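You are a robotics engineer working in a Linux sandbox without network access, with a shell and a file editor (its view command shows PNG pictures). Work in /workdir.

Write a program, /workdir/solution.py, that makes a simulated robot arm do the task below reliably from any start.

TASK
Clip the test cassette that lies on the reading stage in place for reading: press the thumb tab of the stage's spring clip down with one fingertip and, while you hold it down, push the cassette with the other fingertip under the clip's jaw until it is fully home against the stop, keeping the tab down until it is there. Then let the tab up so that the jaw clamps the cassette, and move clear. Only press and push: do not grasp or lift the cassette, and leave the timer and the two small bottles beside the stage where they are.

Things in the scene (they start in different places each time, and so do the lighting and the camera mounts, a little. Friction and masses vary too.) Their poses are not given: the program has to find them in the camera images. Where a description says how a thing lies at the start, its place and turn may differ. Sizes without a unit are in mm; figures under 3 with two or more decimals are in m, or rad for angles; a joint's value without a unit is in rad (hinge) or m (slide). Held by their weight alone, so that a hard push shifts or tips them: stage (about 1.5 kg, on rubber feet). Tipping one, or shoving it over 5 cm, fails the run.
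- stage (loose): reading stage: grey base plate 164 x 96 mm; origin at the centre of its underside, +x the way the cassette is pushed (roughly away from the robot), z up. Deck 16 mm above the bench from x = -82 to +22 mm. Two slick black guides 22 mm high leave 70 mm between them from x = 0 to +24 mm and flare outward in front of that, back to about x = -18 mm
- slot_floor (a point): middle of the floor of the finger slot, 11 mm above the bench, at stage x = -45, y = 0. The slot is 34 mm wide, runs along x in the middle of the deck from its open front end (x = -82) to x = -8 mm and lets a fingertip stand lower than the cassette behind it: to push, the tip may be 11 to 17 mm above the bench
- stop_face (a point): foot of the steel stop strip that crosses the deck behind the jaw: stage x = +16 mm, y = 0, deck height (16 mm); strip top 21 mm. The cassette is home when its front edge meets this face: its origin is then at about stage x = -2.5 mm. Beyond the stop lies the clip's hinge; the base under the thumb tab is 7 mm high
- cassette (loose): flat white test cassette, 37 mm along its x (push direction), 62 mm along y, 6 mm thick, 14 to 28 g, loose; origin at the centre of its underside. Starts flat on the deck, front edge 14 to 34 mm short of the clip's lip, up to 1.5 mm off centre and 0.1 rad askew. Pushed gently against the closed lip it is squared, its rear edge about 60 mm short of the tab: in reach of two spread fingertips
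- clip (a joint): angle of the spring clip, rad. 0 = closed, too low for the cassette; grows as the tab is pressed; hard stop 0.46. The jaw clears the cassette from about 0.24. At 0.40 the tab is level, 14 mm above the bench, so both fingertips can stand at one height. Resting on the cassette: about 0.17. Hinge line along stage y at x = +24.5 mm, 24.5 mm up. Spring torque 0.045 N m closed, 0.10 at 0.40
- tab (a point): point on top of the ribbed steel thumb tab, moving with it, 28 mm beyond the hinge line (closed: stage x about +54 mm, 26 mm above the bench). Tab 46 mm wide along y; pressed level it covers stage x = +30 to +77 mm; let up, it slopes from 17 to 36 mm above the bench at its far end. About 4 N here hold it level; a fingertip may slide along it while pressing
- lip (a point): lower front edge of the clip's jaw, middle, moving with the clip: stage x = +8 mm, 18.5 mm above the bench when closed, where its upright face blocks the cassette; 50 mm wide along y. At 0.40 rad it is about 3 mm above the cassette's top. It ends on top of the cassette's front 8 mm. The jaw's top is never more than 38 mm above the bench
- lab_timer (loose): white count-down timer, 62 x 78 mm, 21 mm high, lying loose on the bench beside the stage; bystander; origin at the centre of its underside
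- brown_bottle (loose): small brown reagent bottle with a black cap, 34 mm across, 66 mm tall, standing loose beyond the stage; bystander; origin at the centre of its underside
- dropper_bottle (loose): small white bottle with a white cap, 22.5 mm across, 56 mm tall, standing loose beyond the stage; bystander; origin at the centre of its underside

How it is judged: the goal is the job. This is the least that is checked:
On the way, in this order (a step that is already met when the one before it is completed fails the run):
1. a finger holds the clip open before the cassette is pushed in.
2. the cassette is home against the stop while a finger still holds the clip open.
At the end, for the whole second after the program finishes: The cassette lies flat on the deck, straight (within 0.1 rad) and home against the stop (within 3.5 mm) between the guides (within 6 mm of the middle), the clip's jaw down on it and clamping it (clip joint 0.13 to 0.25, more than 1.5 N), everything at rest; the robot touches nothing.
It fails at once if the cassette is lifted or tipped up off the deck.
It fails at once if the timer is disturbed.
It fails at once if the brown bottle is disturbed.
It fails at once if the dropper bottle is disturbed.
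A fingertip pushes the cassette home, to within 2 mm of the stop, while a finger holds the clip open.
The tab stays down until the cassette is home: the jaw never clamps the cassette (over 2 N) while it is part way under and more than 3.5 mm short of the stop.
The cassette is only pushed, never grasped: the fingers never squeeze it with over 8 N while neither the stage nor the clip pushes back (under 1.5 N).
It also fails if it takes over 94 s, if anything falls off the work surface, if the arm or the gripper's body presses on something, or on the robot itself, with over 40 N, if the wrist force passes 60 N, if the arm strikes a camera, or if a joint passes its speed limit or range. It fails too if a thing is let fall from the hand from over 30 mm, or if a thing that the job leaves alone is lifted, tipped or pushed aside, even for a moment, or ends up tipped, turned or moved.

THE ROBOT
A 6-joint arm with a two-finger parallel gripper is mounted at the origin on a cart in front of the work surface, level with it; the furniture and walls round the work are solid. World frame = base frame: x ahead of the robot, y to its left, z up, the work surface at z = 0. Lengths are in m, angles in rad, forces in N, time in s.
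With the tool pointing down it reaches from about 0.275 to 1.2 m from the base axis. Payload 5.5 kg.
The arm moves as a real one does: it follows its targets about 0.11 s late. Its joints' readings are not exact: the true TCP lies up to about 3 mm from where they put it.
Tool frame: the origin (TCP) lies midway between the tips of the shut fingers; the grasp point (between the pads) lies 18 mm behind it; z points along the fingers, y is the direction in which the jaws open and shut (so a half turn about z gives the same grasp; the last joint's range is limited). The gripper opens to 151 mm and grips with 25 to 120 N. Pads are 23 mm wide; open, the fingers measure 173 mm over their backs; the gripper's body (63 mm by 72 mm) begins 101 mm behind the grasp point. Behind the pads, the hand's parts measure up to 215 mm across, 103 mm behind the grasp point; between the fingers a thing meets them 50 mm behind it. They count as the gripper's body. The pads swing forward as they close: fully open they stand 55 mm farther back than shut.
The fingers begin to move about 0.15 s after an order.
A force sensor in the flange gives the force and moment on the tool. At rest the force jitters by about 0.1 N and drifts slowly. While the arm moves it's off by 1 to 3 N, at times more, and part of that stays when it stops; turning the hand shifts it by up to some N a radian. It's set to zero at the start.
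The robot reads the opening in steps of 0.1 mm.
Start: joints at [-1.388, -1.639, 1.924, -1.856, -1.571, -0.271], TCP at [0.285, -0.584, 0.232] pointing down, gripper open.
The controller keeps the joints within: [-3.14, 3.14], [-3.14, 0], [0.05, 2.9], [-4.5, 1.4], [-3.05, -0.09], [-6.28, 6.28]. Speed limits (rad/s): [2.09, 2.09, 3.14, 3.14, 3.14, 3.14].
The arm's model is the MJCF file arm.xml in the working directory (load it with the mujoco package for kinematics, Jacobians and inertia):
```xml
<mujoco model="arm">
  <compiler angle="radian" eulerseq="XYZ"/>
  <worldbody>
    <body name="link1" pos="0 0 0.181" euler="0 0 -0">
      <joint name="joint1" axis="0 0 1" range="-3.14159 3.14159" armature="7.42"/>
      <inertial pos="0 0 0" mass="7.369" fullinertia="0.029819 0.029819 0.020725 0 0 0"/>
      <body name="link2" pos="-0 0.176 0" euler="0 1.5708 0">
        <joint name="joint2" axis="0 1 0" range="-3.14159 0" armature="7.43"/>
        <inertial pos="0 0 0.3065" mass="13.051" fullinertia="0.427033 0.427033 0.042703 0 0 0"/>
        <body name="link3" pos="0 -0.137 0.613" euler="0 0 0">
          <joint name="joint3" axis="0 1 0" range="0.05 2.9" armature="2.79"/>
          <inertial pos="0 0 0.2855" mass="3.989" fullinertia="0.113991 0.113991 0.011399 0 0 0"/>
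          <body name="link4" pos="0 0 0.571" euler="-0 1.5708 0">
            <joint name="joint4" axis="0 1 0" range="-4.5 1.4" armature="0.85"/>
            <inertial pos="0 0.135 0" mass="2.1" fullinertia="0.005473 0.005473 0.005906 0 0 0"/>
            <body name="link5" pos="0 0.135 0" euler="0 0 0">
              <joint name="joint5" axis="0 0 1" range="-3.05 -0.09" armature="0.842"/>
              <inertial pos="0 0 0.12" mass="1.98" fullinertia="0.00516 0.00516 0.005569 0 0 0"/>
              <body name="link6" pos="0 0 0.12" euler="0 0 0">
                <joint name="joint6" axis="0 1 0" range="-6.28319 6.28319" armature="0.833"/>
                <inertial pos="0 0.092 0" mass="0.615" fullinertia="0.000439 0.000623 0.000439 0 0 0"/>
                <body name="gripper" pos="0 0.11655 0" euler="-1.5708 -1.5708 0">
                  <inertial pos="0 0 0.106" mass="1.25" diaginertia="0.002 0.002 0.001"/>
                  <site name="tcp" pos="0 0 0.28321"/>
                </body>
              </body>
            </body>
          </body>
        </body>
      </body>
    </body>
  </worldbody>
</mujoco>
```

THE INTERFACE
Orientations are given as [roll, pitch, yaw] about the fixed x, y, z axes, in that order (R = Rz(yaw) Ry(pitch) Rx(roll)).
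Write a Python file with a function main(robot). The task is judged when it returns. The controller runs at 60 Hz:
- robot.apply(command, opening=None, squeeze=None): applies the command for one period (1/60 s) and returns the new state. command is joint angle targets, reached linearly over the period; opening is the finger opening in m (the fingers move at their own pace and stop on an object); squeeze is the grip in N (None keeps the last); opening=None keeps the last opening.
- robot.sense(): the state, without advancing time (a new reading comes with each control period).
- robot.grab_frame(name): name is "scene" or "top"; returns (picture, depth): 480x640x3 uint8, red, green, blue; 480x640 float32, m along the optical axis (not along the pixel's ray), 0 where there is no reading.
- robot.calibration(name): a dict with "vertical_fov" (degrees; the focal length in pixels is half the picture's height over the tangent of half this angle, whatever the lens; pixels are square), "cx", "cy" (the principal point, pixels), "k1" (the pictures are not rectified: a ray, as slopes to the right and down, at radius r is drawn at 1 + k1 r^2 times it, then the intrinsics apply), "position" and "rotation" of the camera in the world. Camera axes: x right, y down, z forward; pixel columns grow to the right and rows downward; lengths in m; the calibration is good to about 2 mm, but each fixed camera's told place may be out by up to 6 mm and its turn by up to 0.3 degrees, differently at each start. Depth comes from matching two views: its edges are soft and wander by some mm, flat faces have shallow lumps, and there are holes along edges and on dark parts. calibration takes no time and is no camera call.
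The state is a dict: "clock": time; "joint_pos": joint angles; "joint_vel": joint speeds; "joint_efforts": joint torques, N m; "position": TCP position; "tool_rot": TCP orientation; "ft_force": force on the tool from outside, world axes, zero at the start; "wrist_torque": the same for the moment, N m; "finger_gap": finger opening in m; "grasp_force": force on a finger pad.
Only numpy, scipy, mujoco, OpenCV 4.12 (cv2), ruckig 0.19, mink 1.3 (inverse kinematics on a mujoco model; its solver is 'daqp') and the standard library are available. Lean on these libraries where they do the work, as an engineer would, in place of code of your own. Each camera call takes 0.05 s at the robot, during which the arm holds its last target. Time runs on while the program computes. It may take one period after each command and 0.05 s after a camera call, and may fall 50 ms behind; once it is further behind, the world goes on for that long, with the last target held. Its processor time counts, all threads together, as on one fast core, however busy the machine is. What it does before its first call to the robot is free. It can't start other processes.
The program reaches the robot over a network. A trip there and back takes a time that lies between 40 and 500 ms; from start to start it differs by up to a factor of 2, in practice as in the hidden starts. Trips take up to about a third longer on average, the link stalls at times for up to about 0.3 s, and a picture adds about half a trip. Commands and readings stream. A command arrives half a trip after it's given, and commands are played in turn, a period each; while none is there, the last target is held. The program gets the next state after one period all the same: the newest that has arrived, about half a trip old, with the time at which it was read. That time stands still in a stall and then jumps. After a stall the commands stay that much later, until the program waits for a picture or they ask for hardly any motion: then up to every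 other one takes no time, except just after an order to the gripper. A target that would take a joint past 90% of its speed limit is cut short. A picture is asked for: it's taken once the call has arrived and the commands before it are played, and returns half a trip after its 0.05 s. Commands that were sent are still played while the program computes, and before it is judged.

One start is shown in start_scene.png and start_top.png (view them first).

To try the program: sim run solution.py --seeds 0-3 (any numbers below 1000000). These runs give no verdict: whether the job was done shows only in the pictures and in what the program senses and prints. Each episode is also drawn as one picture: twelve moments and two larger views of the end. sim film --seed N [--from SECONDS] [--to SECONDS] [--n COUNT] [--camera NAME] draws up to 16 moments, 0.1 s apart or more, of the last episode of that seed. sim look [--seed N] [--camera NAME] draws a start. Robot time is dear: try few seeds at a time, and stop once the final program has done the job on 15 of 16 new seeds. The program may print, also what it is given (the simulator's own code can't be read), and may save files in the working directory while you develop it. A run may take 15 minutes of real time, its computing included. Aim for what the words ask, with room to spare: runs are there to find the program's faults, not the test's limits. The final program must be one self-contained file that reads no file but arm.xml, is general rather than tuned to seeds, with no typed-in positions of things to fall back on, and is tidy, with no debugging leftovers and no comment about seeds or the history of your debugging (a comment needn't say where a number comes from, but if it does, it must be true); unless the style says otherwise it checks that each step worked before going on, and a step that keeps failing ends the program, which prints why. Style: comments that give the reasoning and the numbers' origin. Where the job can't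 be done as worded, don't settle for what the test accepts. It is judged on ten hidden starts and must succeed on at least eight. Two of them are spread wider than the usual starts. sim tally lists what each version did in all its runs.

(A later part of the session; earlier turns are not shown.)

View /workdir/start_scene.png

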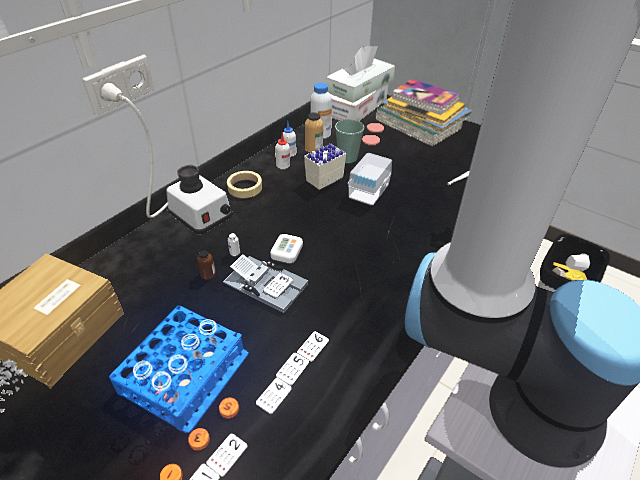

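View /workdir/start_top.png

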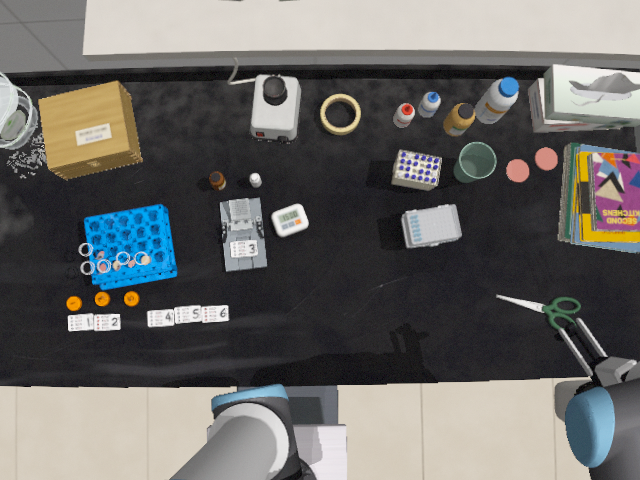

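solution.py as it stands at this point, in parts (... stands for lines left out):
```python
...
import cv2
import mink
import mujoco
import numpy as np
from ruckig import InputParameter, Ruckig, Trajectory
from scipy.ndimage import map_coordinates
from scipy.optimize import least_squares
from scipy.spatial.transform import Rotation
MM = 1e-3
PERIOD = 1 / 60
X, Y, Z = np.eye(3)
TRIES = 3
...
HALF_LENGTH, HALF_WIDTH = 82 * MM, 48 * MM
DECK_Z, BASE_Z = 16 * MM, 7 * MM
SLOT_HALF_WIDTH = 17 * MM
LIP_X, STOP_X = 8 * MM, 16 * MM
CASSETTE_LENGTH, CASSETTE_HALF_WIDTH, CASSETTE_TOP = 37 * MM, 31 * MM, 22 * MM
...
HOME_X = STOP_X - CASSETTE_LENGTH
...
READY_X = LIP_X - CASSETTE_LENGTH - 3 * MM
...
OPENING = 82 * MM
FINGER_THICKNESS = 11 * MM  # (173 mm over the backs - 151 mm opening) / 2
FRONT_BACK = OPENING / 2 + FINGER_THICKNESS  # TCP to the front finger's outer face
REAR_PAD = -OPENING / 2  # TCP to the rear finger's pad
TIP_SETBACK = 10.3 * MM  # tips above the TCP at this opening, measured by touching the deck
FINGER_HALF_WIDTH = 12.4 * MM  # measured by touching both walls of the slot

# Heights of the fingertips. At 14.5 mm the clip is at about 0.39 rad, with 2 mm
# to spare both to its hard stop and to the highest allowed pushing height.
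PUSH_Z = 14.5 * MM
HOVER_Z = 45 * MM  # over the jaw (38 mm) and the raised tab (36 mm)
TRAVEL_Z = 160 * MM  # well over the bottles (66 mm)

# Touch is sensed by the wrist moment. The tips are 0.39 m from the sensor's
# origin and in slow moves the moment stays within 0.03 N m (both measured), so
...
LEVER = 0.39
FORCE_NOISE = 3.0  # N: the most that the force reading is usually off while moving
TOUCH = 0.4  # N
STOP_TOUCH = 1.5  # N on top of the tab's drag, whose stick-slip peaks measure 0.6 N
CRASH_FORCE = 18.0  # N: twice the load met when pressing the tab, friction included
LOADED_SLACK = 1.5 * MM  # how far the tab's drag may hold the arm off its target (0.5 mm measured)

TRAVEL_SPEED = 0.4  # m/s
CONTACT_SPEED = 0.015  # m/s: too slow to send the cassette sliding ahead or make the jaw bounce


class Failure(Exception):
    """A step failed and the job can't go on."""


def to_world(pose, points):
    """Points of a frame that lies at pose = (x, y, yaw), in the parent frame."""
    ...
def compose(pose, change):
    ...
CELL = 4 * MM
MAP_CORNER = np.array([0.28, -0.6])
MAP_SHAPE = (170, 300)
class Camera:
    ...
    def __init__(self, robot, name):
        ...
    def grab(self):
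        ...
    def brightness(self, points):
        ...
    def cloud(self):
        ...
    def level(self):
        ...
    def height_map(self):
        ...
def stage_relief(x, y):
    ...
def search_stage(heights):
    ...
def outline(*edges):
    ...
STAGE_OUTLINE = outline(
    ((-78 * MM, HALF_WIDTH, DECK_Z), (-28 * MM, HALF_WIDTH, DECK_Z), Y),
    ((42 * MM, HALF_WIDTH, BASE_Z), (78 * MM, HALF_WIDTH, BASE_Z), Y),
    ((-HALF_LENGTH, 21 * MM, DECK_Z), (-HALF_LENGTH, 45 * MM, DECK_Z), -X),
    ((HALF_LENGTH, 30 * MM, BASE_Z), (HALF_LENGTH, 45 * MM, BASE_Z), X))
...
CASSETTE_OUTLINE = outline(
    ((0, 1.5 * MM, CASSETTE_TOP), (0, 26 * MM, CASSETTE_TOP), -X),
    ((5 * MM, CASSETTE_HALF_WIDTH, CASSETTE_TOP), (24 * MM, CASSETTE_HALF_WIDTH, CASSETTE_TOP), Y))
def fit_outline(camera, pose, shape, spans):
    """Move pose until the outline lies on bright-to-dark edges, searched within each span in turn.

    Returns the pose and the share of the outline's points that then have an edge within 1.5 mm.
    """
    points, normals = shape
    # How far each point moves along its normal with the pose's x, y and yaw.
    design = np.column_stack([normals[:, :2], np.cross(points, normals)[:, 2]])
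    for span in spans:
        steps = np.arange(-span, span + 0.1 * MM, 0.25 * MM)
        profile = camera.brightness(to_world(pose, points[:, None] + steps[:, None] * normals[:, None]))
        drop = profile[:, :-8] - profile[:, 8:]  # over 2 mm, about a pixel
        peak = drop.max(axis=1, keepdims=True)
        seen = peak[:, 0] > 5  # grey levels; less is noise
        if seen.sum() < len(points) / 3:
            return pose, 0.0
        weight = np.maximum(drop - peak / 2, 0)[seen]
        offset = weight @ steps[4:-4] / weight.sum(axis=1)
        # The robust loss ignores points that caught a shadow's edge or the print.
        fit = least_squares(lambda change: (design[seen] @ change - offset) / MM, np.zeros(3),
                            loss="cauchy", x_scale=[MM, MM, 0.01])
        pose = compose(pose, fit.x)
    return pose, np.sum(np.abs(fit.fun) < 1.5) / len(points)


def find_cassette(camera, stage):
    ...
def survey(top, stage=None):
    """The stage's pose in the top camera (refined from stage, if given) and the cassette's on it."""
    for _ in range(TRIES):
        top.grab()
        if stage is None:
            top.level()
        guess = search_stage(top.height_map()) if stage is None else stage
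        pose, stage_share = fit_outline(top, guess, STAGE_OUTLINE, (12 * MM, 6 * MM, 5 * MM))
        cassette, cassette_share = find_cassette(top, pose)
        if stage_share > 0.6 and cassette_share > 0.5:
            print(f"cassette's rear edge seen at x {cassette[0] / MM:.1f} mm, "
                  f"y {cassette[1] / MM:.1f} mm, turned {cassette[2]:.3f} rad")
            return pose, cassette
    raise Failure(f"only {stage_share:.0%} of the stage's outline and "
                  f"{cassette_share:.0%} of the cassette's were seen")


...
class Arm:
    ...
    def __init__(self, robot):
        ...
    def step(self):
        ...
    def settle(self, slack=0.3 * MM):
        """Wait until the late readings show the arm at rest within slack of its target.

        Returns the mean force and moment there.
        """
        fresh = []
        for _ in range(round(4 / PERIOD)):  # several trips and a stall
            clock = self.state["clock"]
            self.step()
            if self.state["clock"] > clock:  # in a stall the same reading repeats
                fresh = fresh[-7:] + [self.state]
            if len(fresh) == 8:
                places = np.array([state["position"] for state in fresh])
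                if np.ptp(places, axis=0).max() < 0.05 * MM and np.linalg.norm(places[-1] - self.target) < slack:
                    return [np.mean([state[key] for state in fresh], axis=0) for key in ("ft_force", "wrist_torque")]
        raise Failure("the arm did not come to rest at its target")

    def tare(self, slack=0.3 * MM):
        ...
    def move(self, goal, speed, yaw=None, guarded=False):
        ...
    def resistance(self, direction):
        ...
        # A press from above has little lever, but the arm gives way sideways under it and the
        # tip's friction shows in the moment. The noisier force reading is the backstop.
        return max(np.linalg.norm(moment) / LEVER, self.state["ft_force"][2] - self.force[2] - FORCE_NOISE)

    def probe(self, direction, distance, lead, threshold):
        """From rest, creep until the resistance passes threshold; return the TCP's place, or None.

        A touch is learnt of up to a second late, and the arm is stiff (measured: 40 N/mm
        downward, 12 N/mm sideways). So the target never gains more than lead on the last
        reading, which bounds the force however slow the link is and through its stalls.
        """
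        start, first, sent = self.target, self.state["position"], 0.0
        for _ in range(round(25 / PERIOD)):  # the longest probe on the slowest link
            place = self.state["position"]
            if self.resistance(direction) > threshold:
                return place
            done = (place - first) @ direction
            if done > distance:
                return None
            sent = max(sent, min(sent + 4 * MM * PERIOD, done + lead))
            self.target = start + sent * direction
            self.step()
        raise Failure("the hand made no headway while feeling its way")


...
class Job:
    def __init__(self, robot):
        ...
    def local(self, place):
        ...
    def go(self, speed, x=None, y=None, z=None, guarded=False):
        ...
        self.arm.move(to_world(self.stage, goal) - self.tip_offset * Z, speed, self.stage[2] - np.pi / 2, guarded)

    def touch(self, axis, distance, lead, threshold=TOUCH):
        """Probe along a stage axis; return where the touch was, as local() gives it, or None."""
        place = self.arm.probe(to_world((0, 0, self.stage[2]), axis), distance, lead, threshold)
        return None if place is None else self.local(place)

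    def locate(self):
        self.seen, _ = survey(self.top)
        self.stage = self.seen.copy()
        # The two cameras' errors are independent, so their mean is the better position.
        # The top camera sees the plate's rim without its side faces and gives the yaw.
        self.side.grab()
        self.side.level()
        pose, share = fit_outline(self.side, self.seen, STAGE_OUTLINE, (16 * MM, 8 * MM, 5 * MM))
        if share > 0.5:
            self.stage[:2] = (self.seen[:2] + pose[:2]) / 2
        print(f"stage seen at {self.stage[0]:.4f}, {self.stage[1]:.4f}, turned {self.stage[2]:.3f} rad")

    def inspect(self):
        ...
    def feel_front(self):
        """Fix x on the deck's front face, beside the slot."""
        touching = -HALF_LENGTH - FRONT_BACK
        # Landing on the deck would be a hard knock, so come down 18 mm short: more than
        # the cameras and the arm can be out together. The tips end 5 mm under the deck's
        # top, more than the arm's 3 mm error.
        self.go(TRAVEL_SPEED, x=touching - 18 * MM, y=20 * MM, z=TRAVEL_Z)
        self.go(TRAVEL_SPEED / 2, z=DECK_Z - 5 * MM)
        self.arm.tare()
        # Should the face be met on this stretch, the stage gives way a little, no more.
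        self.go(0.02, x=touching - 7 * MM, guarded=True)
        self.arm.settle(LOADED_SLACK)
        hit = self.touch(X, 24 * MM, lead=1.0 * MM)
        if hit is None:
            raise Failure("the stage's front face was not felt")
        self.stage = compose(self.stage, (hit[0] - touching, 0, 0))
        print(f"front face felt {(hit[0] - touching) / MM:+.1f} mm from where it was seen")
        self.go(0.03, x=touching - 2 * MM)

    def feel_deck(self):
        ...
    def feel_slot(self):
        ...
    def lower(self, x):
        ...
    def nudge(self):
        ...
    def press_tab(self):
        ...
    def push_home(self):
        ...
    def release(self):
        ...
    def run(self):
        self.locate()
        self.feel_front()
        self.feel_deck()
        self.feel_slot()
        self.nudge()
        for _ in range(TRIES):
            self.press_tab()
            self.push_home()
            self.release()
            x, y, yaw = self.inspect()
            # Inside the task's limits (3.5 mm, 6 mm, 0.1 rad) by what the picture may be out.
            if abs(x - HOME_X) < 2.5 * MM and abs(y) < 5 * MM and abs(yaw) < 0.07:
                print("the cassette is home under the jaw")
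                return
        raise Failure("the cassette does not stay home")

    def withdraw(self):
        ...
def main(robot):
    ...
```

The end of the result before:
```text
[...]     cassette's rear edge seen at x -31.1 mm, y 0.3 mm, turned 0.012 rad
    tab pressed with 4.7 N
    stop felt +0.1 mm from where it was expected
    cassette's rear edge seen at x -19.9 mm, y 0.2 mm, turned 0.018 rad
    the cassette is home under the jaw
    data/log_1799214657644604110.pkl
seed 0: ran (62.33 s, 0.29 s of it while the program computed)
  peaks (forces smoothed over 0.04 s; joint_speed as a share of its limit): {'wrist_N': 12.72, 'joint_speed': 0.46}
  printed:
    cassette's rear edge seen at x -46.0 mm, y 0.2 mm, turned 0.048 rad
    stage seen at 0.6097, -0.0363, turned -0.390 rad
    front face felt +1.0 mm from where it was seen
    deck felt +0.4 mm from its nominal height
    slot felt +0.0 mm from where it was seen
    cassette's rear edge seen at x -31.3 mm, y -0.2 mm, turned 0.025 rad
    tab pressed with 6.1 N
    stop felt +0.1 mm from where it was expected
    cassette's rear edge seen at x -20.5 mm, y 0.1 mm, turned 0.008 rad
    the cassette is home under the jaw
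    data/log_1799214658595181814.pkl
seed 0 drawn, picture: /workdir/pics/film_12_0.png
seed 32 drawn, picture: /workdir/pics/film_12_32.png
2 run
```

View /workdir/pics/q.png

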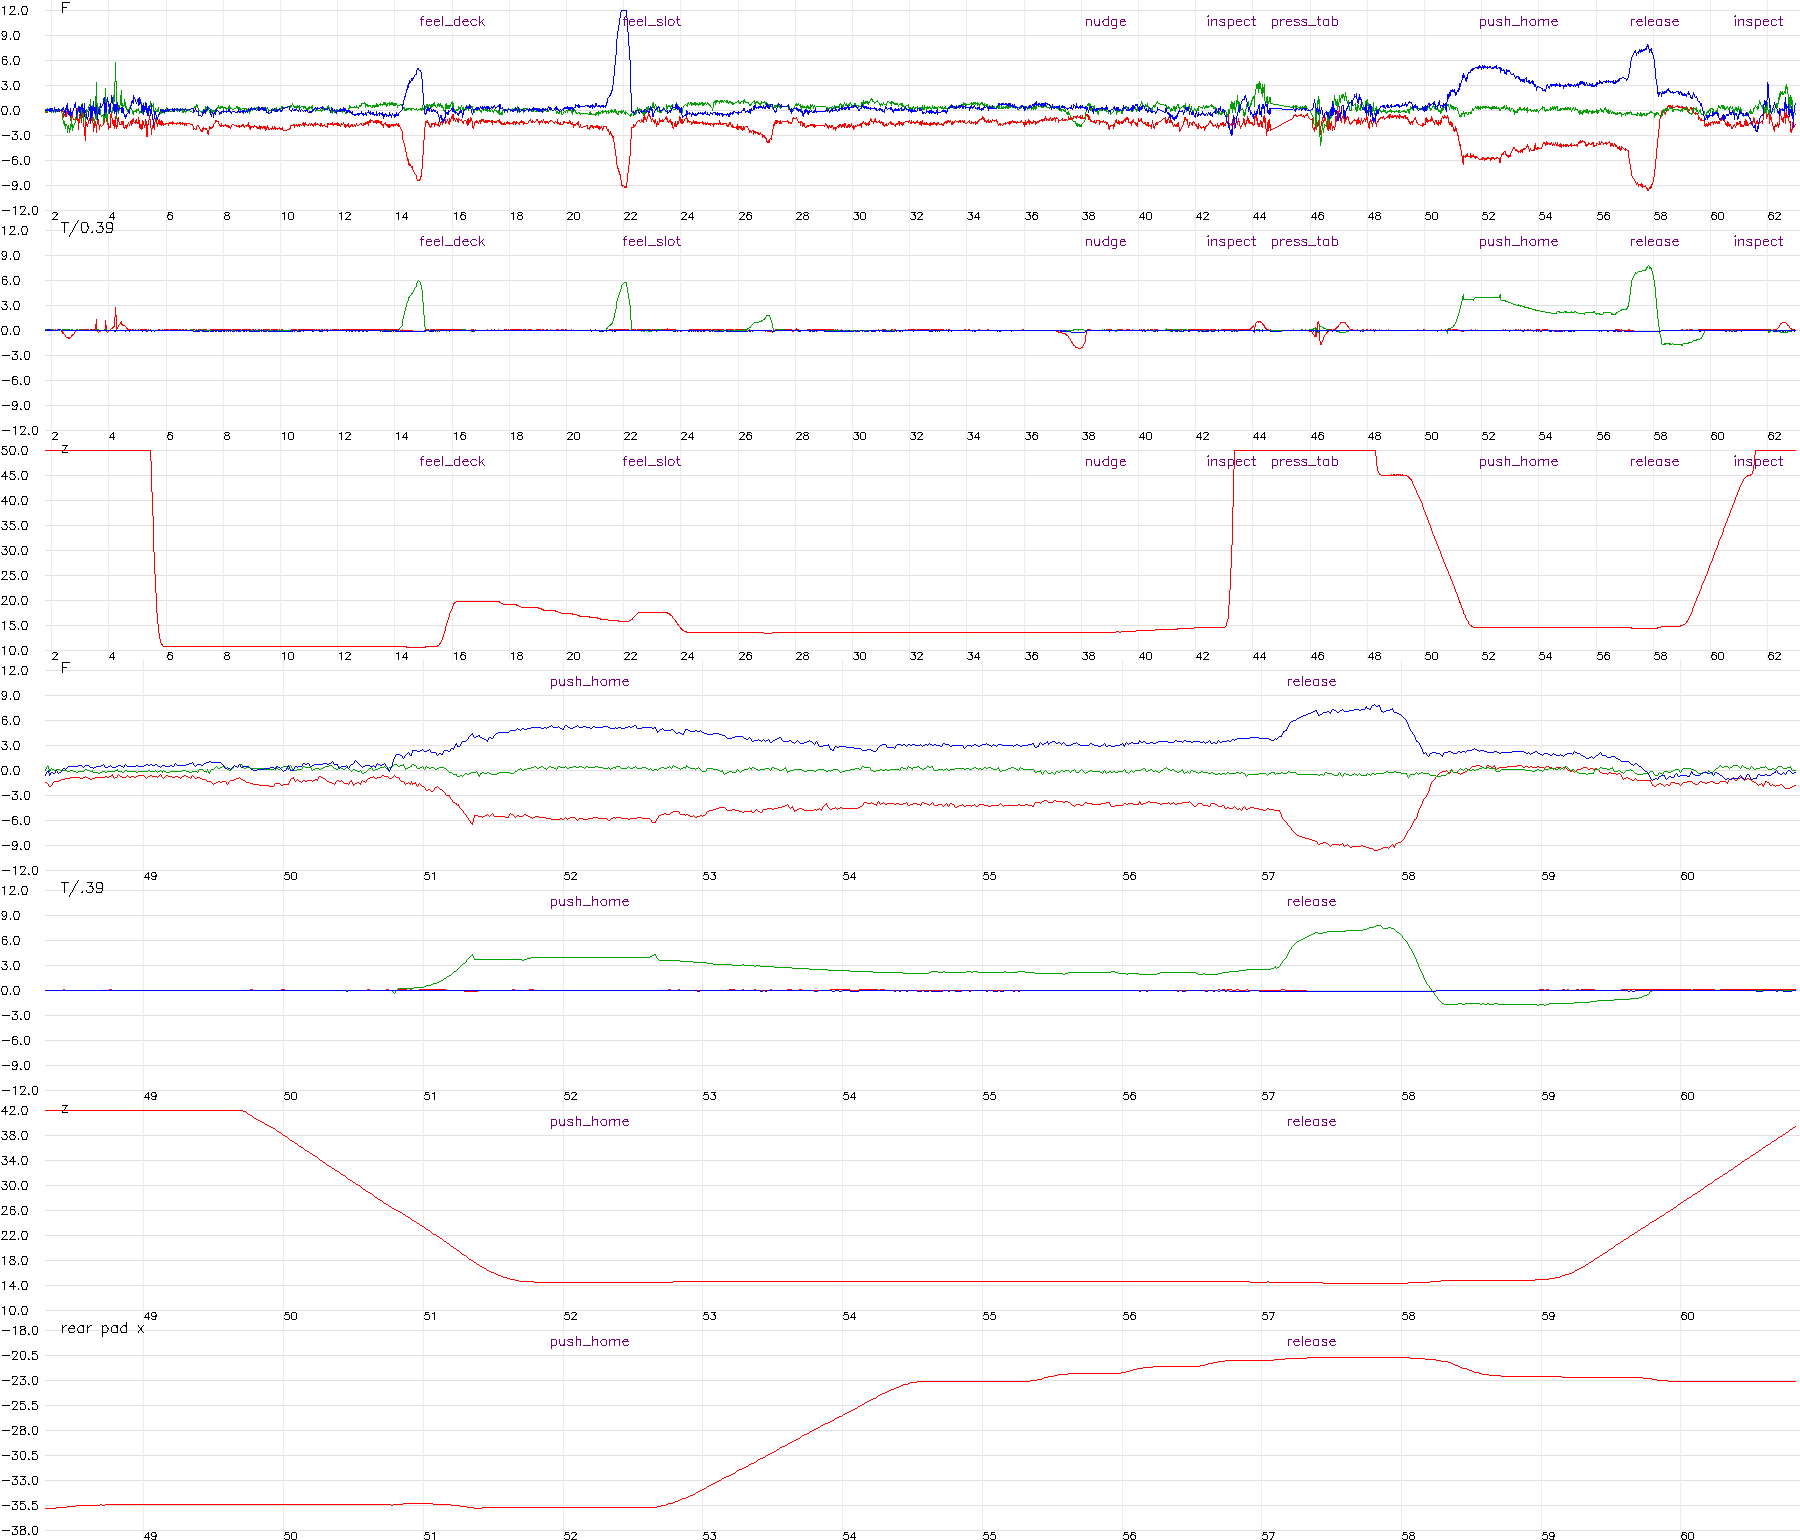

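```bash
cd /workdir; python3 - <<'E'
s=open('solution.py').read()
def rep(a,b):
    global s
    assert s.count(a)==1,a
    s=s.replace(a,b)
rep('''        # Landing on the deck would be a hard knock, so come down 18 mm short: more than
        # the cameras and the arm can be out together. The tips end 5 mm under the deck's
        # top, more than the arm's 3 mm error.
        self.go(TRAVEL_SPEED, x=touching - 18 * MM, y=20 * MM, z=TRAVEL_Z)''','''        # Landing on the deck would be a hard knock, so come down 18 mm short: the sum of a
        # camera's errors (2 mm, 6 mm, 0.3 degrees at 1.35 m) and the arm's (3 mm). The tips end
        # 5 mm under the deck's top and the finger overlaps it by 15 mm in y, for the same errors.
        self.go(TRAVEL_SPEED, x=touching - 18 * MM, y=-20 * MM, z=TRAVEL_Z)''')
rep("(measured: 40 N/mm\n        downward, 12 N/mm sideways)","(measured: 40 N/mm\n        downward, 10 N/mm sideways)")
rep("sent + 4 * MM * PERIOD","sent + PROBE_SPEED * PERIOD")
rep('''make the jaw bounce
''','''make the jaw bounce
PROBE_SPEED = 0.004  # m/s at most; a slow link makes it less
''')
rep("is at about 0.39 rad, with 2 mm\n# to spare both","is at about 0.39 rad, with about\n# 2 mm to spare both")
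rep('''                return
        raise Failure("the cassette does not stay home")''','''                return
            if x < READY_X - 2 * MM:  # the rear finger would land on it
                break
        raise Failure("the cassette does not stay home")''')
rep("# Inside the task's limits (3.5 mm, 6 mm, 0.1 rad) by what the picture may be out.","# The task's limits (3.5 mm, 6 mm, 0.1 rad), less a margin for the picture's error.")
rep('''    def locate(self):
''','''    def locate(self):
        """Find the stage in both cameras."""
''')
rep('''        for _ in range(round(25 / PERIOD)):  # the longest probe on the slowest link''','''        for _ in range(round(25 / PERIOD)):  # s: enough for the longest probe on the slowest link''')
rep('''        for _ in range(round(4 / PERIOD)):  # several trips and a stall''','''        for _ in range(round(4 / PERIOD)):  # s: several trips and a stall''')
rep("        # The robust loss","        # The robust loss") 
rep("        if stage_share > 0.6 and cassette_share > 0.5:","        if stage_share > 0.6 and cassette_share > 0.5:  # a true fit has nearly all; shadows may hide some")
open('solution.py','w').write(s)
E
cat solution.py; python3 -m pyflakes solution.py 2>/dev/null; awk 'length>120' solution.py
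```

```bash
cd /workdir; sim run solution.py --seeds 1000-1003
```

```text
"""Clip the test cassette into the reading stage by pressing and pushing.

The hand points down throughout, with a fixed opening along the stage's x axis,
so that it has a front finger (nearer the clip) and a rear finger.

1. Find the stage and the cassette in the pictures.
2. The cameras may be out by a centimetre and the arm by 3 mm, more than the
   finger slot allows, so feel the stage's front face, deck and slot wall.
3. The cassette starts too far from the tab for one opening to serve: nudge it
   with the back of the front finger until it is just short of the closed lip.
4. Lower the hand. The front finger presses the tab and the rear finger comes
   down in the slot, behind the cassette.
5. Slide the hand forward until the stop is felt; the front finger stays on the tab.
6. Let the tab up, move clear and check the result in a picture.

Lengths are in m. Sizes of things come from the task's description unless a
comment says otherwise. x, y and heights are in the stage's frame.
"""
import cv2
import mink
import mujoco
import numpy as np
from ruckig import InputParameter, Ruckig, Trajectory
from scipy.ndimage import map_coordinates
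from scipy.optimize import least_squares
from scipy.spatial.transform import Rotation

MM = 1e-3
PERIOD = 1 / 60
X, Y, Z = np.eye(3)
TRIES = 3

# The stage and the cassette.
HALF_LENGTH, HALF_WIDTH = 82 * MM, 48 * MM
DECK_Z, BASE_Z = 16 * MM, 7 * MM
SLOT_HALF_WIDTH = 17 * MM
LIP_X, STOP_X = 8 * MM, 16 * MM
CASSETTE_LENGTH, CASSETTE_HALF_WIDTH, CASSETTE_TOP = 37 * MM, 31 * MM, 22 * MM
# The cassette is located by the edge that is pushed, its rear edge.
HOME_X = STOP_X - CASSETTE_LENGTH
# The lip swings 1 mm towards the cassette as it rises round its hinge. Stopping
# 3 mm short keeps it from catching the cassette's edge and lifting it.
READY_X = LIP_X - CASSETTE_LENGTH - 3 * MM

# The hand. With this opening the front finger's outer edge travels from x = 57
# to 72 mm during the push: on the tab (30 to 77 mm) and far enough from the
# hinge to keep the pressing force, and so the drag on the stage, low.
OPENING = 82 * MM
FINGER_THICKNESS = 11 * MM  # (173 mm over the backs - 151 mm opening) / 2
FRONT_BACK = OPENING / 2 + FINGER_THICKNESS  # TCP to the front finger's outer face
REAR_PAD = -OPENING / 2  # TCP to the rear finger's pad
TIP_SETBACK = 10.3 * MM  # tips above the TCP at this opening, measured by touching the deck
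FINGER_HALF_WIDTH = 12.4 * MM  # measured by touching both walls of the slot

# Heights of the fingertips. At 14.5 mm the clip is at about 0.39 rad, with about
# 2 mm to spare both to its hard stop and to the highest allowed pushing height.
PUSH_Z = 14.5 * MM
HOVER_Z = 45 * MM  # over the jaw (38 mm) and the raised tab (36 mm)
TRAVEL_Z = 160 * MM  # well over the bottles (66 mm)

# Touch is sensed by the wrist moment. The tips are 0.39 m from the sensor's
# origin and in slow moves the moment stays within 0.03 N m (both measured), so
# it shows 0.1 N at the tips, where the force reading wanders by over 1 N.
LEVER = 0.39
FORCE_NOISE = 3.0  # N: the most that the force reading is usually off while moving
TOUCH = 0.4  # N
STOP_TOUCH = 1.5  # N on top of the tab's drag, whose stick-slip peaks measure 0.6 N
CRASH_FORCE = 18.0  # N: twice the load met when pressing the tab, friction included
LOADED_SLACK = 1.5 * MM  # how far the tab's drag may hold the arm off its target (0.5 mm measured)

TRAVEL_SPEED = 0.4  # m/s
CONTACT_SPEED = 0.015  # m/s: too slow to send the cassette sliding ahead or make the jaw bounce
PROBE_SPEED = 0.004  # m/s at most; a slow link makes it less


class Failure(Exception):
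    """A step failed and the job can't go on."""


def to_world(pose, points):
    """Points of a frame that lies at pose = (x, y, yaw), in the parent frame."""
    turn = Rotation.from_euler("z", pose[2]).as_matrix()
    return np.asarray(points) @ turn.T + [pose[0], pose[1], 0]


def compose(pose, change):
    """The pose that lies at change = (x, y, yaw) in the frame of pose."""
    return np.array([*to_world(pose, [change[0], change[1], 0])[:2], pose[2] + change[2]])


# ---------------------------------------------------------------- seeing

# The height map covers the bench in front of the robot. Its cells are wider than
# the top camera's pixels (2.3 mm on the bench), so that each gets a reading.
CELL = 4 * MM
MAP_CORNER = np.array([0.28, -0.6])
MAP_SHAPE = (170, 300)


class Camera:
    """A fixed camera and the last frame it took."""

    def __init__(self, robot, name):
        self.robot, self.name = robot, name
        told = robot.calibration(name)
        self.origin = np.array(told["position"])
        self.axes = Rotation.from_euler("xyz", told["rotation"]).as_matrix()
        self.focal = 240 / np.tan(np.radians(told["vertical_fov"]) / 2)  # 480 rows
        self.centre = np.array([told["cx"], told["cy"]])
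        self.k1 = told["k1"]
        self.grey = self.depth = None

    def grab(self):
        picture, self.depth = self.robot.grab_frame(self.name)
        self.grey = picture.mean(axis=2)

    def brightness(self, points):
        """Grey level of the picture where these world points are drawn."""
        local = (points - self.origin) @ self.axes
        slope = local[..., :2] / local[..., 2:]
        pixel = self.centre + self.focal * slope * (1 + self.k1 * (slope**2).sum(-1, keepdims=True))
        return map_coordinates(self.grey, [pixel[..., 1], pixel[..., 0]], order=1, mode="nearest")

    def cloud(self):
        """The depth readings within the map, as world points and their map cells."""
        rows, cols = np.nonzero(self.depth)
        slope = drawn = (np.column_stack([cols, rows]) - self.centre) / self.focal
        for _ in range(5):  # undo the lens distortion by fixed-point iteration
            slope = drawn / (1 + self.k1 * (slope**2).sum(-1, keepdims=True))
        local = np.column_stack([slope, np.ones(len(slope))]) * self.depth[rows, cols, None]
        points = local @ self.axes.T + self.origin
        cells = np.round((points[:, :2] - MAP_CORNER) / CELL).astype(int)
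        inside = ((cells >= 0) & (cells < MAP_SHAPE)).all(axis=1)
        return points[inside], cells[inside]

    def level(self):
        """Correct the told tilt and height, so that the bench comes out at z = 0."""
        points = self.cloud()[0]
        points = points[np.abs(points[:, 2]) < 30 * MM][::5]
        if len(points) < 1000:
            raise Failure(f"the {self.name} camera does not see the bench")
        design = np.column_stack([points[:, :2] - self.origin[:2], np.ones(len(points))])
        plane = np.array([0, 0, np.median(points[:, 2])])
        for band in (10 * MM, 6 * MM, 4 * MM):  # narrowing bands shed what lies on the bench
            bench = np.abs(points[:, 2] - design @ plane) < band
            plane = np.linalg.lstsq(design[bench], points[bench, 2], rcond=None)[0]
        self.axes = Rotation.from_rotvec([-plane[1], plane[0], 0]).as_matrix() @ self.axes
        self.origin[2] -= plane[2]

    def height_map(self):
        points, cells = self.cloud()
        index, size = np.ravel_multi_index(cells.T, MAP_SHAPE), np.prod(MAP_SHAPE)
        mean = np.bincount(index, points[:, 2], size) / np.maximum(np.bincount(index, None, size), 1)
        return mean.reshape(MAP_SHAPE).astype(np.float32)


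def stage_relief(x, y):
    """Height of the stage, with the cassette at a middling start, over (x, y)."""
    x, y = x / MM, np.abs(y) / MM
    z = np.where(x < 22, 16.0, 7.0)  # deck, base
    z = np.where((x < -8) & (y < 17), 11, z)  # slot
    z = np.where((x > -53) & (x < -16) & (y < 31), 22, z)  # cassette
    z = np.where((x > 8) & (x < 30) & (y < 25), 28, z)  # jaw, as seen in the depth pictures
    z = np.where((x >= 30) & (x < 77) & (y < 23), np.interp(x, [30, 77], [17, 36]), z)  # tab
    return np.where((np.abs(x) < 82) & (y < 48), z, 0) * MM


def search_stage(heights):
    """Rough pose of the stage: where its relief and a rim of bare bench fit best."""
    rim = 12 * MM
    reach = int(np.hypot(HALF_LENGTH + rim, HALF_WIDTH + rim) / CELL)
    u, v = np.mgrid[-reach:reach + 1, -reach:reach + 1] * CELL
    best_error, best_pose = np.inf, None
    for yaw in np.arange(-np.pi / 2, np.pi / 2, 0.06):  # +x points away from the robot
        x, y = np.cos(yaw) * u + np.sin(yaw) * v, np.cos(yaw) * v - np.sin(yaw) * u
        # Blurred, as the depth's edges are soft.
        relief = cv2.GaussianBlur(stage_relief(x, y).astype(np.float32), (0, 0), 1)
        mask = ((np.abs(x) < HALF_LENGTH + rim) & (np.abs(y) < HALF_WIDTH + rim)).astype(np.float32)
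        error = cv2.matchTemplate(heights, relief, cv2.TM_SQDIFF, mask=mask) / mask.sum()
        cell = np.unravel_index(error.argmin(), error.shape)
        if error[cell] < best_error:
            best_error = error[cell]
            best_pose = np.array([*(MAP_CORNER + (np.array(cell) + reach) * CELL), yaw])
    return best_pose


def outline(*edges):
    """Points every 3 mm, with outward normals, on edges (from, to, normal) and their mirror images in y."""
    points, normals = [], []
    for start, end, normal in edges:
        count = int(np.linalg.norm(np.subtract(end, start)) / (3 * MM)) + 1
        for mirror in ([1, 1, 1], [1, -1, 1]):
            points.extend(np.linspace(start, end, count) * mirror)
            normals.extend([normal * mirror] * count)
    return np.array(points), np.array(normals)


# The stretches of the plate's rim that the guides, the slot and the tab leave plain.
STAGE_OUTLINE = outline(
    ((-78 * MM, HALF_WIDTH, DECK_Z), (-28 * MM, HALF_WIDTH, DECK_Z), Y),
    ((42 * MM, HALF_WIDTH, BASE_Z), (78 * MM, HALF_WIDTH, BASE_Z), Y),
    ((-HALF_LENGTH, 21 * MM, DECK_Z), (-HALF_LENGTH, 45 * MM, DECK_Z), -X),
    ((HALF_LENGTH, 30 * MM, BASE_Z), (HALF_LENGTH, 45 * MM, BASE_Z), X))
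# From the middle of the cassette's rear edge: what the jaw never covers, less the round corners.
CASSETTE_OUTLINE = outline(
    ((0, 1.5 * MM, CASSETTE_TOP), (0, 26 * MM, CASSETTE_TOP), -X),
    ((5 * MM, CASSETTE_HALF_WIDTH, CASSETTE_TOP), (24 * MM, CASSETTE_HALF_WIDTH, CASSETTE_TOP), Y))


def fit_outline(camera, pose, shape, spans):
    """Move pose until the outline lies on bright-to-dark edges, searched within each span in turn.

    Returns the pose and the share of the outline's points that then have an edge within 1.5 mm.
    """
    points, normals = shape
    # How far each point moves along its normal with the pose's x, y and yaw.
    design = np.column_stack([normals[:, :2], np.cross(points, normals)[:, 2]])
    for span in spans:
        steps = np.arange(-span, span + 0.1 * MM, 0.25 * MM)
        profile = camera.brightness(to_world(pose, points[:, None] + steps[:, None] * normals[:, None]))
        drop = profile[:, :-8] - profile[:, 8:]  # over 2 mm, about a pixel
        peak = drop.max(axis=1, keepdims=True)
        seen = peak[:, 0] > 5  # grey levels; less is noise
        if seen.sum() < len(points) / 3:
            return pose, 0.0
        weight = np.maximum(drop - peak / 2, 0)[seen]
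        offset = weight @ steps[4:-4] / weight.sum(axis=1)
        # The robust loss ignores points that caught a shadow's edge or the print.
        fit = least_squares(lambda change: (design[seen] @ change - offset) / MM, np.zeros(3),
                            loss="cauchy", x_scale=[MM, MM, 0.01])
        pose = compose(pose, fit.x)
    return pose, np.sum(np.abs(fit.fun) < 1.5) / len(points)


def find_cassette(camera, stage):
    """Pose of the cassette's rear edge in the stage's frame, and the share of its outline seen."""
    points, normals = CASSETTE_OUTLINE
    guesses = np.array([(x, y, yaw) for x in np.arange(-76, -15) * MM
                        for y in (-3 * MM, 0, 3 * MM) for yaw in (-0.1, 0, 0.1)])
    pairs = np.array([points + 2 * MM * normals, points - 2 * MM * normals])
    grey = camera.brightness(to_world(stage, np.array([to_world(guess, pairs) for guess in guesses])))
    # White on grey is a ratio of about 1.3 in light or shade (seen in the pictures).
    # Capping it keeps one strong shadow edge from outvoting the whole outline.
    ratio = np.clip((grey[:, 1] + 1) / (grey[:, 0] + 1), 1, 1.2)
    guess = guesses[ratio.sum(axis=1).argmax()]
    pose, share = fit_outline(camera, compose(stage, guess), CASSETTE_OUTLINE, (4 * MM, 3 * MM))
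    return compose((0, 0, -stage[2]), pose - [stage[0], stage[1], 0]), share


def survey(top, stage=None):
    """The stage's pose in the top camera (refined from stage, if given) and the cassette's on it."""
    for _ in range(TRIES):
        top.grab()
        if stage is None:
            top.level()
        guess = search_stage(top.height_map()) if stage is None else stage
        pose, stage_share = fit_outline(top, guess, STAGE_OUTLINE, (12 * MM, 6 * MM, 5 * MM))
        cassette, cassette_share = find_cassette(top, pose)
        if stage_share > 0.6 and cassette_share > 0.5:  # a true fit has nearly all; shadows may hide some
            print(f"cassette's rear edge seen at x {cassette[0] / MM:.1f} mm, "
                  f"y {cassette[1] / MM:.1f} mm, turned {cassette[2]:.3f} rad")
            return pose, cassette
    raise Failure(f"only {stage_share:.0%} of the stage's outline and "
                  f"{cassette_share:.0%} of the cassette's were seen")


# ---------------------------------------------------------------- moving

class Arm:
    """Straight-line moves of the TCP, pointing down, in world coordinates."""

    def __init__(self, robot):
        self.robot = robot
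        self.config = mink.Configuration(mujoco.MjModel.from_xml_path("arm.xml"))
        self.task = mink.FrameTask("tcp", "site", position_cost=1.0, orientation_cost=0.3)
        self.limits = [mink.ConfigurationLimit(self.config.model)]
        self.state = robot.sense()
        self.config.update(self.state["joint_pos"])
        self.target = np.array(self.state["position"])
        self.yaw = self.state["tool_rot"][2]
        self.force = self.moment = np.zeros(3)  # the sensor's zero

    def step(self):
        """Command the target for one period."""
        turn = mink.SO3.from_rpy_radians(np.pi, 0, self.yaw)
        self.task.set_target(mink.SE3.from_rotation_and_translation(turn, self.target))
        for _ in range(2):  # the target moves little in a period, so two Newton steps do
            speed = mink.solve_ik(self.config, [self.task], PERIOD, "daqp", damping=1e-9, limits=self.limits)
            self.config.integrate_inplace(speed, PERIOD)
        self.state = self.robot.apply(self.config.q, opening=OPENING)

    def settle(self, slack=0.3 * MM):
        """Wait until the late readings show the arm at rest within slack of its target.

        Returns the mean force and moment there.
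        """
        fresh = []
        for _ in range(round(4 / PERIOD)):  # s: several trips and a stall
            clock = self.state["clock"]
            self.step()
            if self.state["clock"] > clock:  # in a stall the same reading repeats
                fresh = fresh[-7:] + [self.state]
            if len(fresh) == 8:
                places = np.array([state["position"] for state in fresh])
                if np.ptp(places, axis=0).max() < 0.05 * MM and np.linalg.norm(places[-1] - self.target) < slack:
                    return [np.mean([state[key] for state in fresh], axis=0) for key in ("ft_force", "wrist_torque")]
        raise Failure("the arm did not come to rest at its target")

    def tare(self, slack=0.3 * MM):
        """Come to rest and take the load there as zero: turning the hand shifts the readings."""
        self.force, self.moment = self.settle(slack)

    def move(self, goal, speed, yaw=None, guarded=False):
        """Command a smooth move; the arm arrives later. If guarded, a hard knock ends the job."""
        start = np.append(self.target, self.yaw)
        change = np.append(goal, self.yaw if yaw is None else yaw) - start
        length = max(np.linalg.norm(change[:3]), 0.3 * abs(change[3]), 1e-6)  # 1 rad counts as 0.3 m
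        request, profile = InputParameter(1), Trajectory(1)
        request.target_position = [length]
        # Full speed is reached in about half a second, gently enough not to shake the hand.
        request.max_velocity, request.max_acceleration, request.max_jerk = [speed], [3 * speed], [15 * speed]
        Ruckig(1).calculate(request, profile)
        for time in np.arange(PERIOD, profile.duration + PERIOD, PERIOD):
            pose = start + change * profile.at_time(min(time, profile.duration))[0][0] / length
            self.target, self.yaw = pose[:3], pose[3]
            self.step()
            if guarded and np.linalg.norm(self.state["ft_force"] - self.force) > CRASH_FORCE:
                raise Failure("the hand ran into something")

    def resistance(self, direction):
        """Force on the fingertips against a level or downward motion, in N."""
        moment = self.state["wrist_torque"] - self.moment
        if abs(direction[2]) < 0.5:
            return moment @ np.cross(Z, direction) / LEVER
        # A press from above has little lever, but the arm gives way sideways under it and the
        # tip's friction shows in the moment. The noisier force reading is the backstop.
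        return max(np.linalg.norm(moment) / LEVER, self.state["ft_force"][2] - self.force[2] - FORCE_NOISE)

    def probe(self, direction, distance, lead, threshold):
        """From rest, creep until the resistance passes threshold; return the TCP's place, or None.

        A touch is learnt of up to a second late, and the arm is stiff (measured: 40 N/mm
        downward, 10 N/mm sideways). So the target never gains more than lead on the last
        reading, which bounds the force however slow the link is and through its stalls.
        """
        start, first, sent = self.target, self.state["position"], 0.0
        for _ in range(round(25 / PERIOD)):  # s: enough for the longest probe on the slowest link
            place = self.state["position"]
            if self.resistance(direction) > threshold:
                return place
            done = (place - first) @ direction
            if done > distance:
                return None
            sent = max(sent, min(sent + PROBE_SPEED * PERIOD, done + lead))
            self.target = start + sent * direction
            self.step()
        raise Failure("the hand made no headway while feeling its way")


# ---------------------------------------------------------------- the job

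class Job:
    def __init__(self, robot):
        self.arm = Arm(robot)
        self.start = self.arm.target.copy()
        self.top, self.side = Camera(robot, "top"), Camera(robot, "scene")
        self.seen = None  # the stage's pose according to the top camera
        self.stage = None  # the stage's pose according to the arm
        self.tip_offset = TIP_SETBACK  # true height of the tips, less the TCP's reading

    def local(self, place):
        """A TCP position as the stage x and y of the hand's middle and the height of its tips."""
        return to_world((0, 0, -self.stage[2]), place - [self.stage[0], self.stage[1], -self.tip_offset])

    def go(self, speed, x=None, y=None, z=None, guarded=False):
        """Move in the coordinates of local(), keeping those not given."""
        goal = [now if new is None else new for now, new in zip(self.local(self.arm.target), (x, y, z))]
        # The jaws open along the tool's y, which this yaw lays along the stage's x.
        self.arm.move(to_world(self.stage, goal) - self.tip_offset * Z, speed, self.stage[2] - np.pi / 2, guarded)

    def touch(self, axis, distance, lead, threshold=TOUCH):
        """Probe along a stage axis; return where the touch was, as local() gives it, or None."""
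        place = self.arm.probe(to_world((0, 0, self.stage[2]), axis), distance, lead, threshold)
        return None if place is None else self.local(place)

    def locate(self):
        """Find the stage in both cameras."""
        self.seen, _ = survey(self.top)
        self.stage = self.seen.copy()
        # The two cameras' errors are independent, so their mean is the better position.
        # The top camera sees the plate's rim without its side faces and gives the yaw.
        self.side.grab()
        self.side.level()
        pose, share = fit_outline(self.side, self.seen, STAGE_OUTLINE, (16 * MM, 8 * MM, 5 * MM))
        if share > 0.5:
            self.stage[:2] = (self.seen[:2] + pose[:2]) / 2
        print(f"stage seen at {self.stage[0]:.4f}, {self.stage[1]:.4f}, turned {self.stage[2]:.3f} rad")

    def inspect(self):
        """Move clear, out of the top camera's view, and return the cassette's pose on the stage."""
        self.go(TRAVEL_SPEED, z=TRAVEL_Z)
        # The way back towards the start leads away from the camera's line of sight.
        aside = self.stage[:2] + 0.45 * (self.start[:2] - self.stage[:2])
        self.arm.move([*aside, self.arm.target[2]], TRAVEL_SPEED)
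        seen, cassette = survey(self.top, self.seen)
        # The camera's error is the same in both pictures, so a change is a shift of the stage.
        self.stage += seen - self.seen
        self.seen = seen
        return cassette

    def feel_front(self):
        """Fix x on the deck's front face, beside the slot."""
        touching = -HALF_LENGTH - FRONT_BACK
        # Landing on the deck would be a hard knock, so come down 18 mm short: the sum of a
        # camera's errors (2 mm, 6 mm, 0.3 degrees at 1.35 m) and the arm's (3 mm). The tips end
        # 5 mm under the deck's top and the finger overlaps it by 15 mm in y, for the same errors.
        self.go(TRAVEL_SPEED, x=touching - 18 * MM, y=-20 * MM, z=TRAVEL_Z)
        self.go(TRAVEL_SPEED / 2, z=DECK_Z - 5 * MM)
        self.arm.tare()
        # Should the face be met on this stretch, the stage gives way a little, no more.
        self.go(0.02, x=touching - 7 * MM, guarded=True)
        self.arm.settle(LOADED_SLACK)
        hit = self.touch(X, 24 * MM, lead=1.0 * MM)
        if hit is None:
            raise Failure("the stage's front face was not felt")
        self.stage = compose(self.stage, (hit[0] - touching, 0, 0))
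        print(f"front face felt {(hit[0] - touching) / MM:+.1f} mm from where it was seen")
        self.go(0.03, x=touching - 2 * MM)

    def feel_deck(self):
        """Fix the height on the strip of deck behind the cassette, beside the slot."""
        self.go(0.05, z=DECK_Z + 4 * MM)  # clears the deck despite the arm's 3 mm error
        # The fingertip reaches to x = -75 mm; the cassette's rear edge starts at -63 mm or farther on.
        self.go(0.05, x=-HALF_LENGTH + 7 * MM - FRONT_BACK)
        self.arm.tare()
        hit = self.touch(-Z, 8 * MM, lead=0.6 * MM)
        if hit is None:
            raise Failure("the deck was not felt")
        self.tip_offset += DECK_Z - hit[2]
        print(f"deck felt {(hit[2] - DECK_Z) / MM:+.1f} mm from its nominal height")
        self.go(0.03, z=DECK_Z + 1.5 * MM)

    def feel_slot(self):
        """Bring the front finger into the slot and fix y on its wall."""
        # Enter by the open end: from above, a near miss would wedge the tip's round corner on the edge.
        outside = -HALF_LENGTH - 1.5 * MM - FRONT_BACK
        play = SLOT_HALF_WIDTH - FINGER_HALF_WIDTH
        for y in np.array([0, -1, 1, -2, 2]) * 1.4 * play:  # each try covers play to either side
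            self.go(0.05, x=outside)
            self.go(0.05, y=y, z=DECK_Z - 2.5 * MM)  # half way down the 5 mm wall
            self.arm.tare()
            if self.touch(X, 4.5 * MM, lead=1.0 * MM) is None:  # 3 mm past the front face: it is in
                break
        else:
            raise Failure("the fingertip did not find the slot")
        self.arm.settle(LOADED_SLACK)  # no new zero: the finger may be brushing a wall
        hit = self.touch(Y, 2 * play + 2 * MM, lead=0.7 * MM)
        if hit is None:
            raise Failure("the slot's wall was not felt")
        self.stage = compose(self.stage, (0, hit[1] - play, 0))
        print(f"slot felt {(hit[1] - play) / MM:+.1f} mm from where it was seen")
        self.go(0.03, y=0)

    def lower(self, x):
        """Come down on the stage's centre line to the pushing height; return the upward force met."""
        self.go(TRAVEL_SPEED, x=x, y=0, z=TRAVEL_Z)
        self.go(TRAVEL_SPEED / 2, z=HOVER_Z)
        self.arm.tare()
        self.go(CONTACT_SPEED, z=PUSH_Z, guarded=True)
        force, _ = self.arm.settle(LOADED_SLACK)
        return force[2] - self.arm.force[2]

    def nudge(self):
        """With the front finger in the slot, bring the cassette up to just short of the lip."""
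        for attempt in range(1, TRIES + 1):
            self.go(CONTACT_SPEED, x=READY_X - FRONT_BACK, z=PUSH_Z, guarded=True)
            self.go(0.02, x=READY_X - 3 * MM - FRONT_BACK)  # so that the rising finger can't lift it
            x, y, yaw = self.inspect()
            # It must leave room for the rear finger, and lie so that the guides' flare takes it in.
            if x > READY_X - 2 * MM and abs(y) < 6 * MM and abs(yaw) < 0.15:
                return
            if attempt < TRIES:
                self.lower(min(x, READY_X) - 7 * MM - FRONT_BACK)
        raise Failure("the cassette could not be brought up to the lip")

    def press_tab(self):
        """Press the tab with the front finger; the rear one lands just behind the cassette."""
        for _ in range(TRIES):
            force = self.lower(READY_X - 3.5 * MM - REAR_PAD)
            print(f"tab pressed with {force:.1f} N")
            # The spring needs 3 N or more at this lever; the reading may be 1 N out.
            if force > 1.5:
                return
            self.inspect()  # the stage may have shifted
        raise Failure("the tab's spring was not felt")

    def push_home(self):
        """Slide forward, with the tab held down, until the stop is felt where it belongs."""
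        # Touch has fixed x to well within 2 mm, so only the end of the way needs creeping.
        self.go(CONTACT_SPEED / 2, x=HOME_X - 2 * MM - REAR_PAD, guarded=True)
        for _ in range(TRIES):
            self.arm.tare(LOADED_SLACK)  # the tab's drag is now part of the zero
            hit = self.touch(X, 5 * MM, lead=0.7 * MM, threshold=STOP_TOUCH)
            if hit is None:
                raise Failure("the stop was not felt")
            error = hit[0] + REAR_PAD - HOME_X
            print(f"stop felt {error / MM:+.1f} mm from where it was expected")
            if error > -1.5 * MM:
                return
            # Something else held it up: ease off, still holding the tab, and push anew.
            self.go(CONTACT_SPEED / 2, x=hit[0] - 4 * MM)
            self.go(CONTACT_SPEED / 2, x=hit[0] - 1 * MM, guarded=True)
        raise Failure("the cassette sticks short of the stop")

    def release(self):
        """Take the rear finger off the cassette, so that it can't lift it, and ease the jaw down."""
        self.go(CONTACT_SPEED / 2, x=self.local(self.arm.target)[0] - 3 * MM)
        self.go(CONTACT_SPEED, z=HOVER_Z)

    def run(self):
        self.locate()
        self.feel_front()
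        self.feel_deck()
        self.feel_slot()
        self.nudge()
        for _ in range(TRIES):
            self.press_tab()
            self.push_home()
            self.release()
            x, y, yaw = self.inspect()
            # The task's limits (3.5 mm, 6 mm, 0.1 rad), less a margin for the picture's error.
            if abs(x - HOME_X) < 2.5 * MM and abs(y) < 5 * MM and abs(yaw) < 0.07:
                print("the cassette is home under the jaw")
                return
            if x < READY_X - 2 * MM:  # the rear finger would land on it
                break
        raise Failure("the cassette does not stay home")

    def withdraw(self):
        """After a failure, leave whatever the fingers touch."""
        if self.stage is not None and self.local(self.arm.target)[2] < HOVER_Z:
            self.release()
            self.go(TRAVEL_SPEED, z=TRAVEL_Z)


def main(robot):
    job = Job(robot)
    try:
        job.run()
    except Failure as failure:
        print(f"stopped: {failure}")
        job.withdraw()
```

```text
seed 1000: ran (53.97 s, 0.28 s of it while the program computed)
  peaks (forces smoothed over 0.04 s; joint_speed as a share of its limit): {'wrist_N': 13.57, 'joint_speed': 0.42}
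  printed:
    cassette's rear edge seen at x -51.5 mm, y -2.2 mm, turned 0.049 rad
    stage seen at 0.5534, -0.1324, turned -0.238 rad
    front face felt +0.9 mm from where it was seen
    deck felt +0.2 mm from its nominal height
    slot felt -0.8 mm from where it was seen
    cassette's rear edge seen at x -31.3 mm, y -2.5 mm, turned 0.014 rad
    tab pressed with 5.8 N
    stop felt +0.4 mm from where it was expected
    cassette's rear edge seen at x -20.3 mm, y -3.0 mm, turned 0.001 rad
    the cassette is home under the jaw
seed 1001: ran (52.03 s, 0.25 s of it while the program computed)
  peaks (forces smoothed over 0.04 s; joint_speed as a share of its limit): {'wrist_N': 12.73, 'joint_speed': 0.43}
  printed:
    cassette's rear edge seen at x -60.9 mm, y -0.2 mm, turned -0.072 rad
    stage seen at 0.4789, -0.0037, turned 0.282 rad
    front face felt -0.3 mm from where it was seen
    deck felt +0.0 mm from its nominal height
    slot felt -3.3 mm from where it was seen
    cassette's rear edge seen at x -31.5 mm, y -0.1 mm, turned 0.010 rad
    tab pressed with 6.0 N
    stop felt +0.6 mm from where it was expected
    cassette's rear edge seen at x -20.3 mm, y 0.3 mm, turned 0.009 rad
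    the cassette is home under the jaw
seed 1002: ran (52.38 s, 0.28 s of it while the program computed)
  peaks (forces smoothed over 0.04 s; joint_speed as a share of its limit): {'wrist_N': 13.2, 'joint_speed': 0.47}
  printed:
    cassette's rear edge seen at x -56.2 mm, y 1.4 mm, turned -0.078 rad
    stage seen at 0.4848, 0.0035, turned -0.086 rad
    front face felt +3.4 mm from where it was seen
    deck felt +0.2 mm from its nominal height
    slot felt -3.3 mm from where it was seen
    cassette's rear edge seen at x -32.6 mm, y 1.7 mm, turned 0.025 rad
    tab pressed with 4.7 N
    stop felt +0.5 mm from where it was expected
    cassette's rear edge seen at x -21.2 mm, y 1.9 mm, turned 0.003 rad
    the cassette is home under the jaw
seed 1003: ran (52.61 s, 0.35 s of it while the program computed)
  peaks (forces smoothed over 0.04 s; joint_speed as a share of its limit): {'wrist_N': 12.4, 'joint_speed': 0.38}
  printed:
    cassette's rear edge seen at x -47.2 mm, y -0.1 mm, turned 0.016 rad
    stage seen at 0.6212, -0.0700, turned 0.129 rad
    front face felt +3.5 mm from where it was seen
    deck felt +0.2 mm from its nominal height
    slot felt -2.0 mm from where it was seen
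    cassette's rear edge seen at x -31.7 mm, y -0.3 mm, turned 0.021 rad
    tab pressed with 4.8 N
    stop felt +0.5 mm from where it was expected
    cassette's rear edge seen at x -20.4 mm, y 0.3 mm, turned 0.012 rad
    the cassette is home under the jaw
seed 1000 drawn, picture: /workdir/pics/film_16_1000.png
seed 1001 drawn, picture: /workdir/pics/film_16_1001.png
seed 1002 drawn, picture: /workdir/pics/film_16_1002.png
seed 1003 drawn, picture: /workdir/pics/film_16_1003.png
4 run
```

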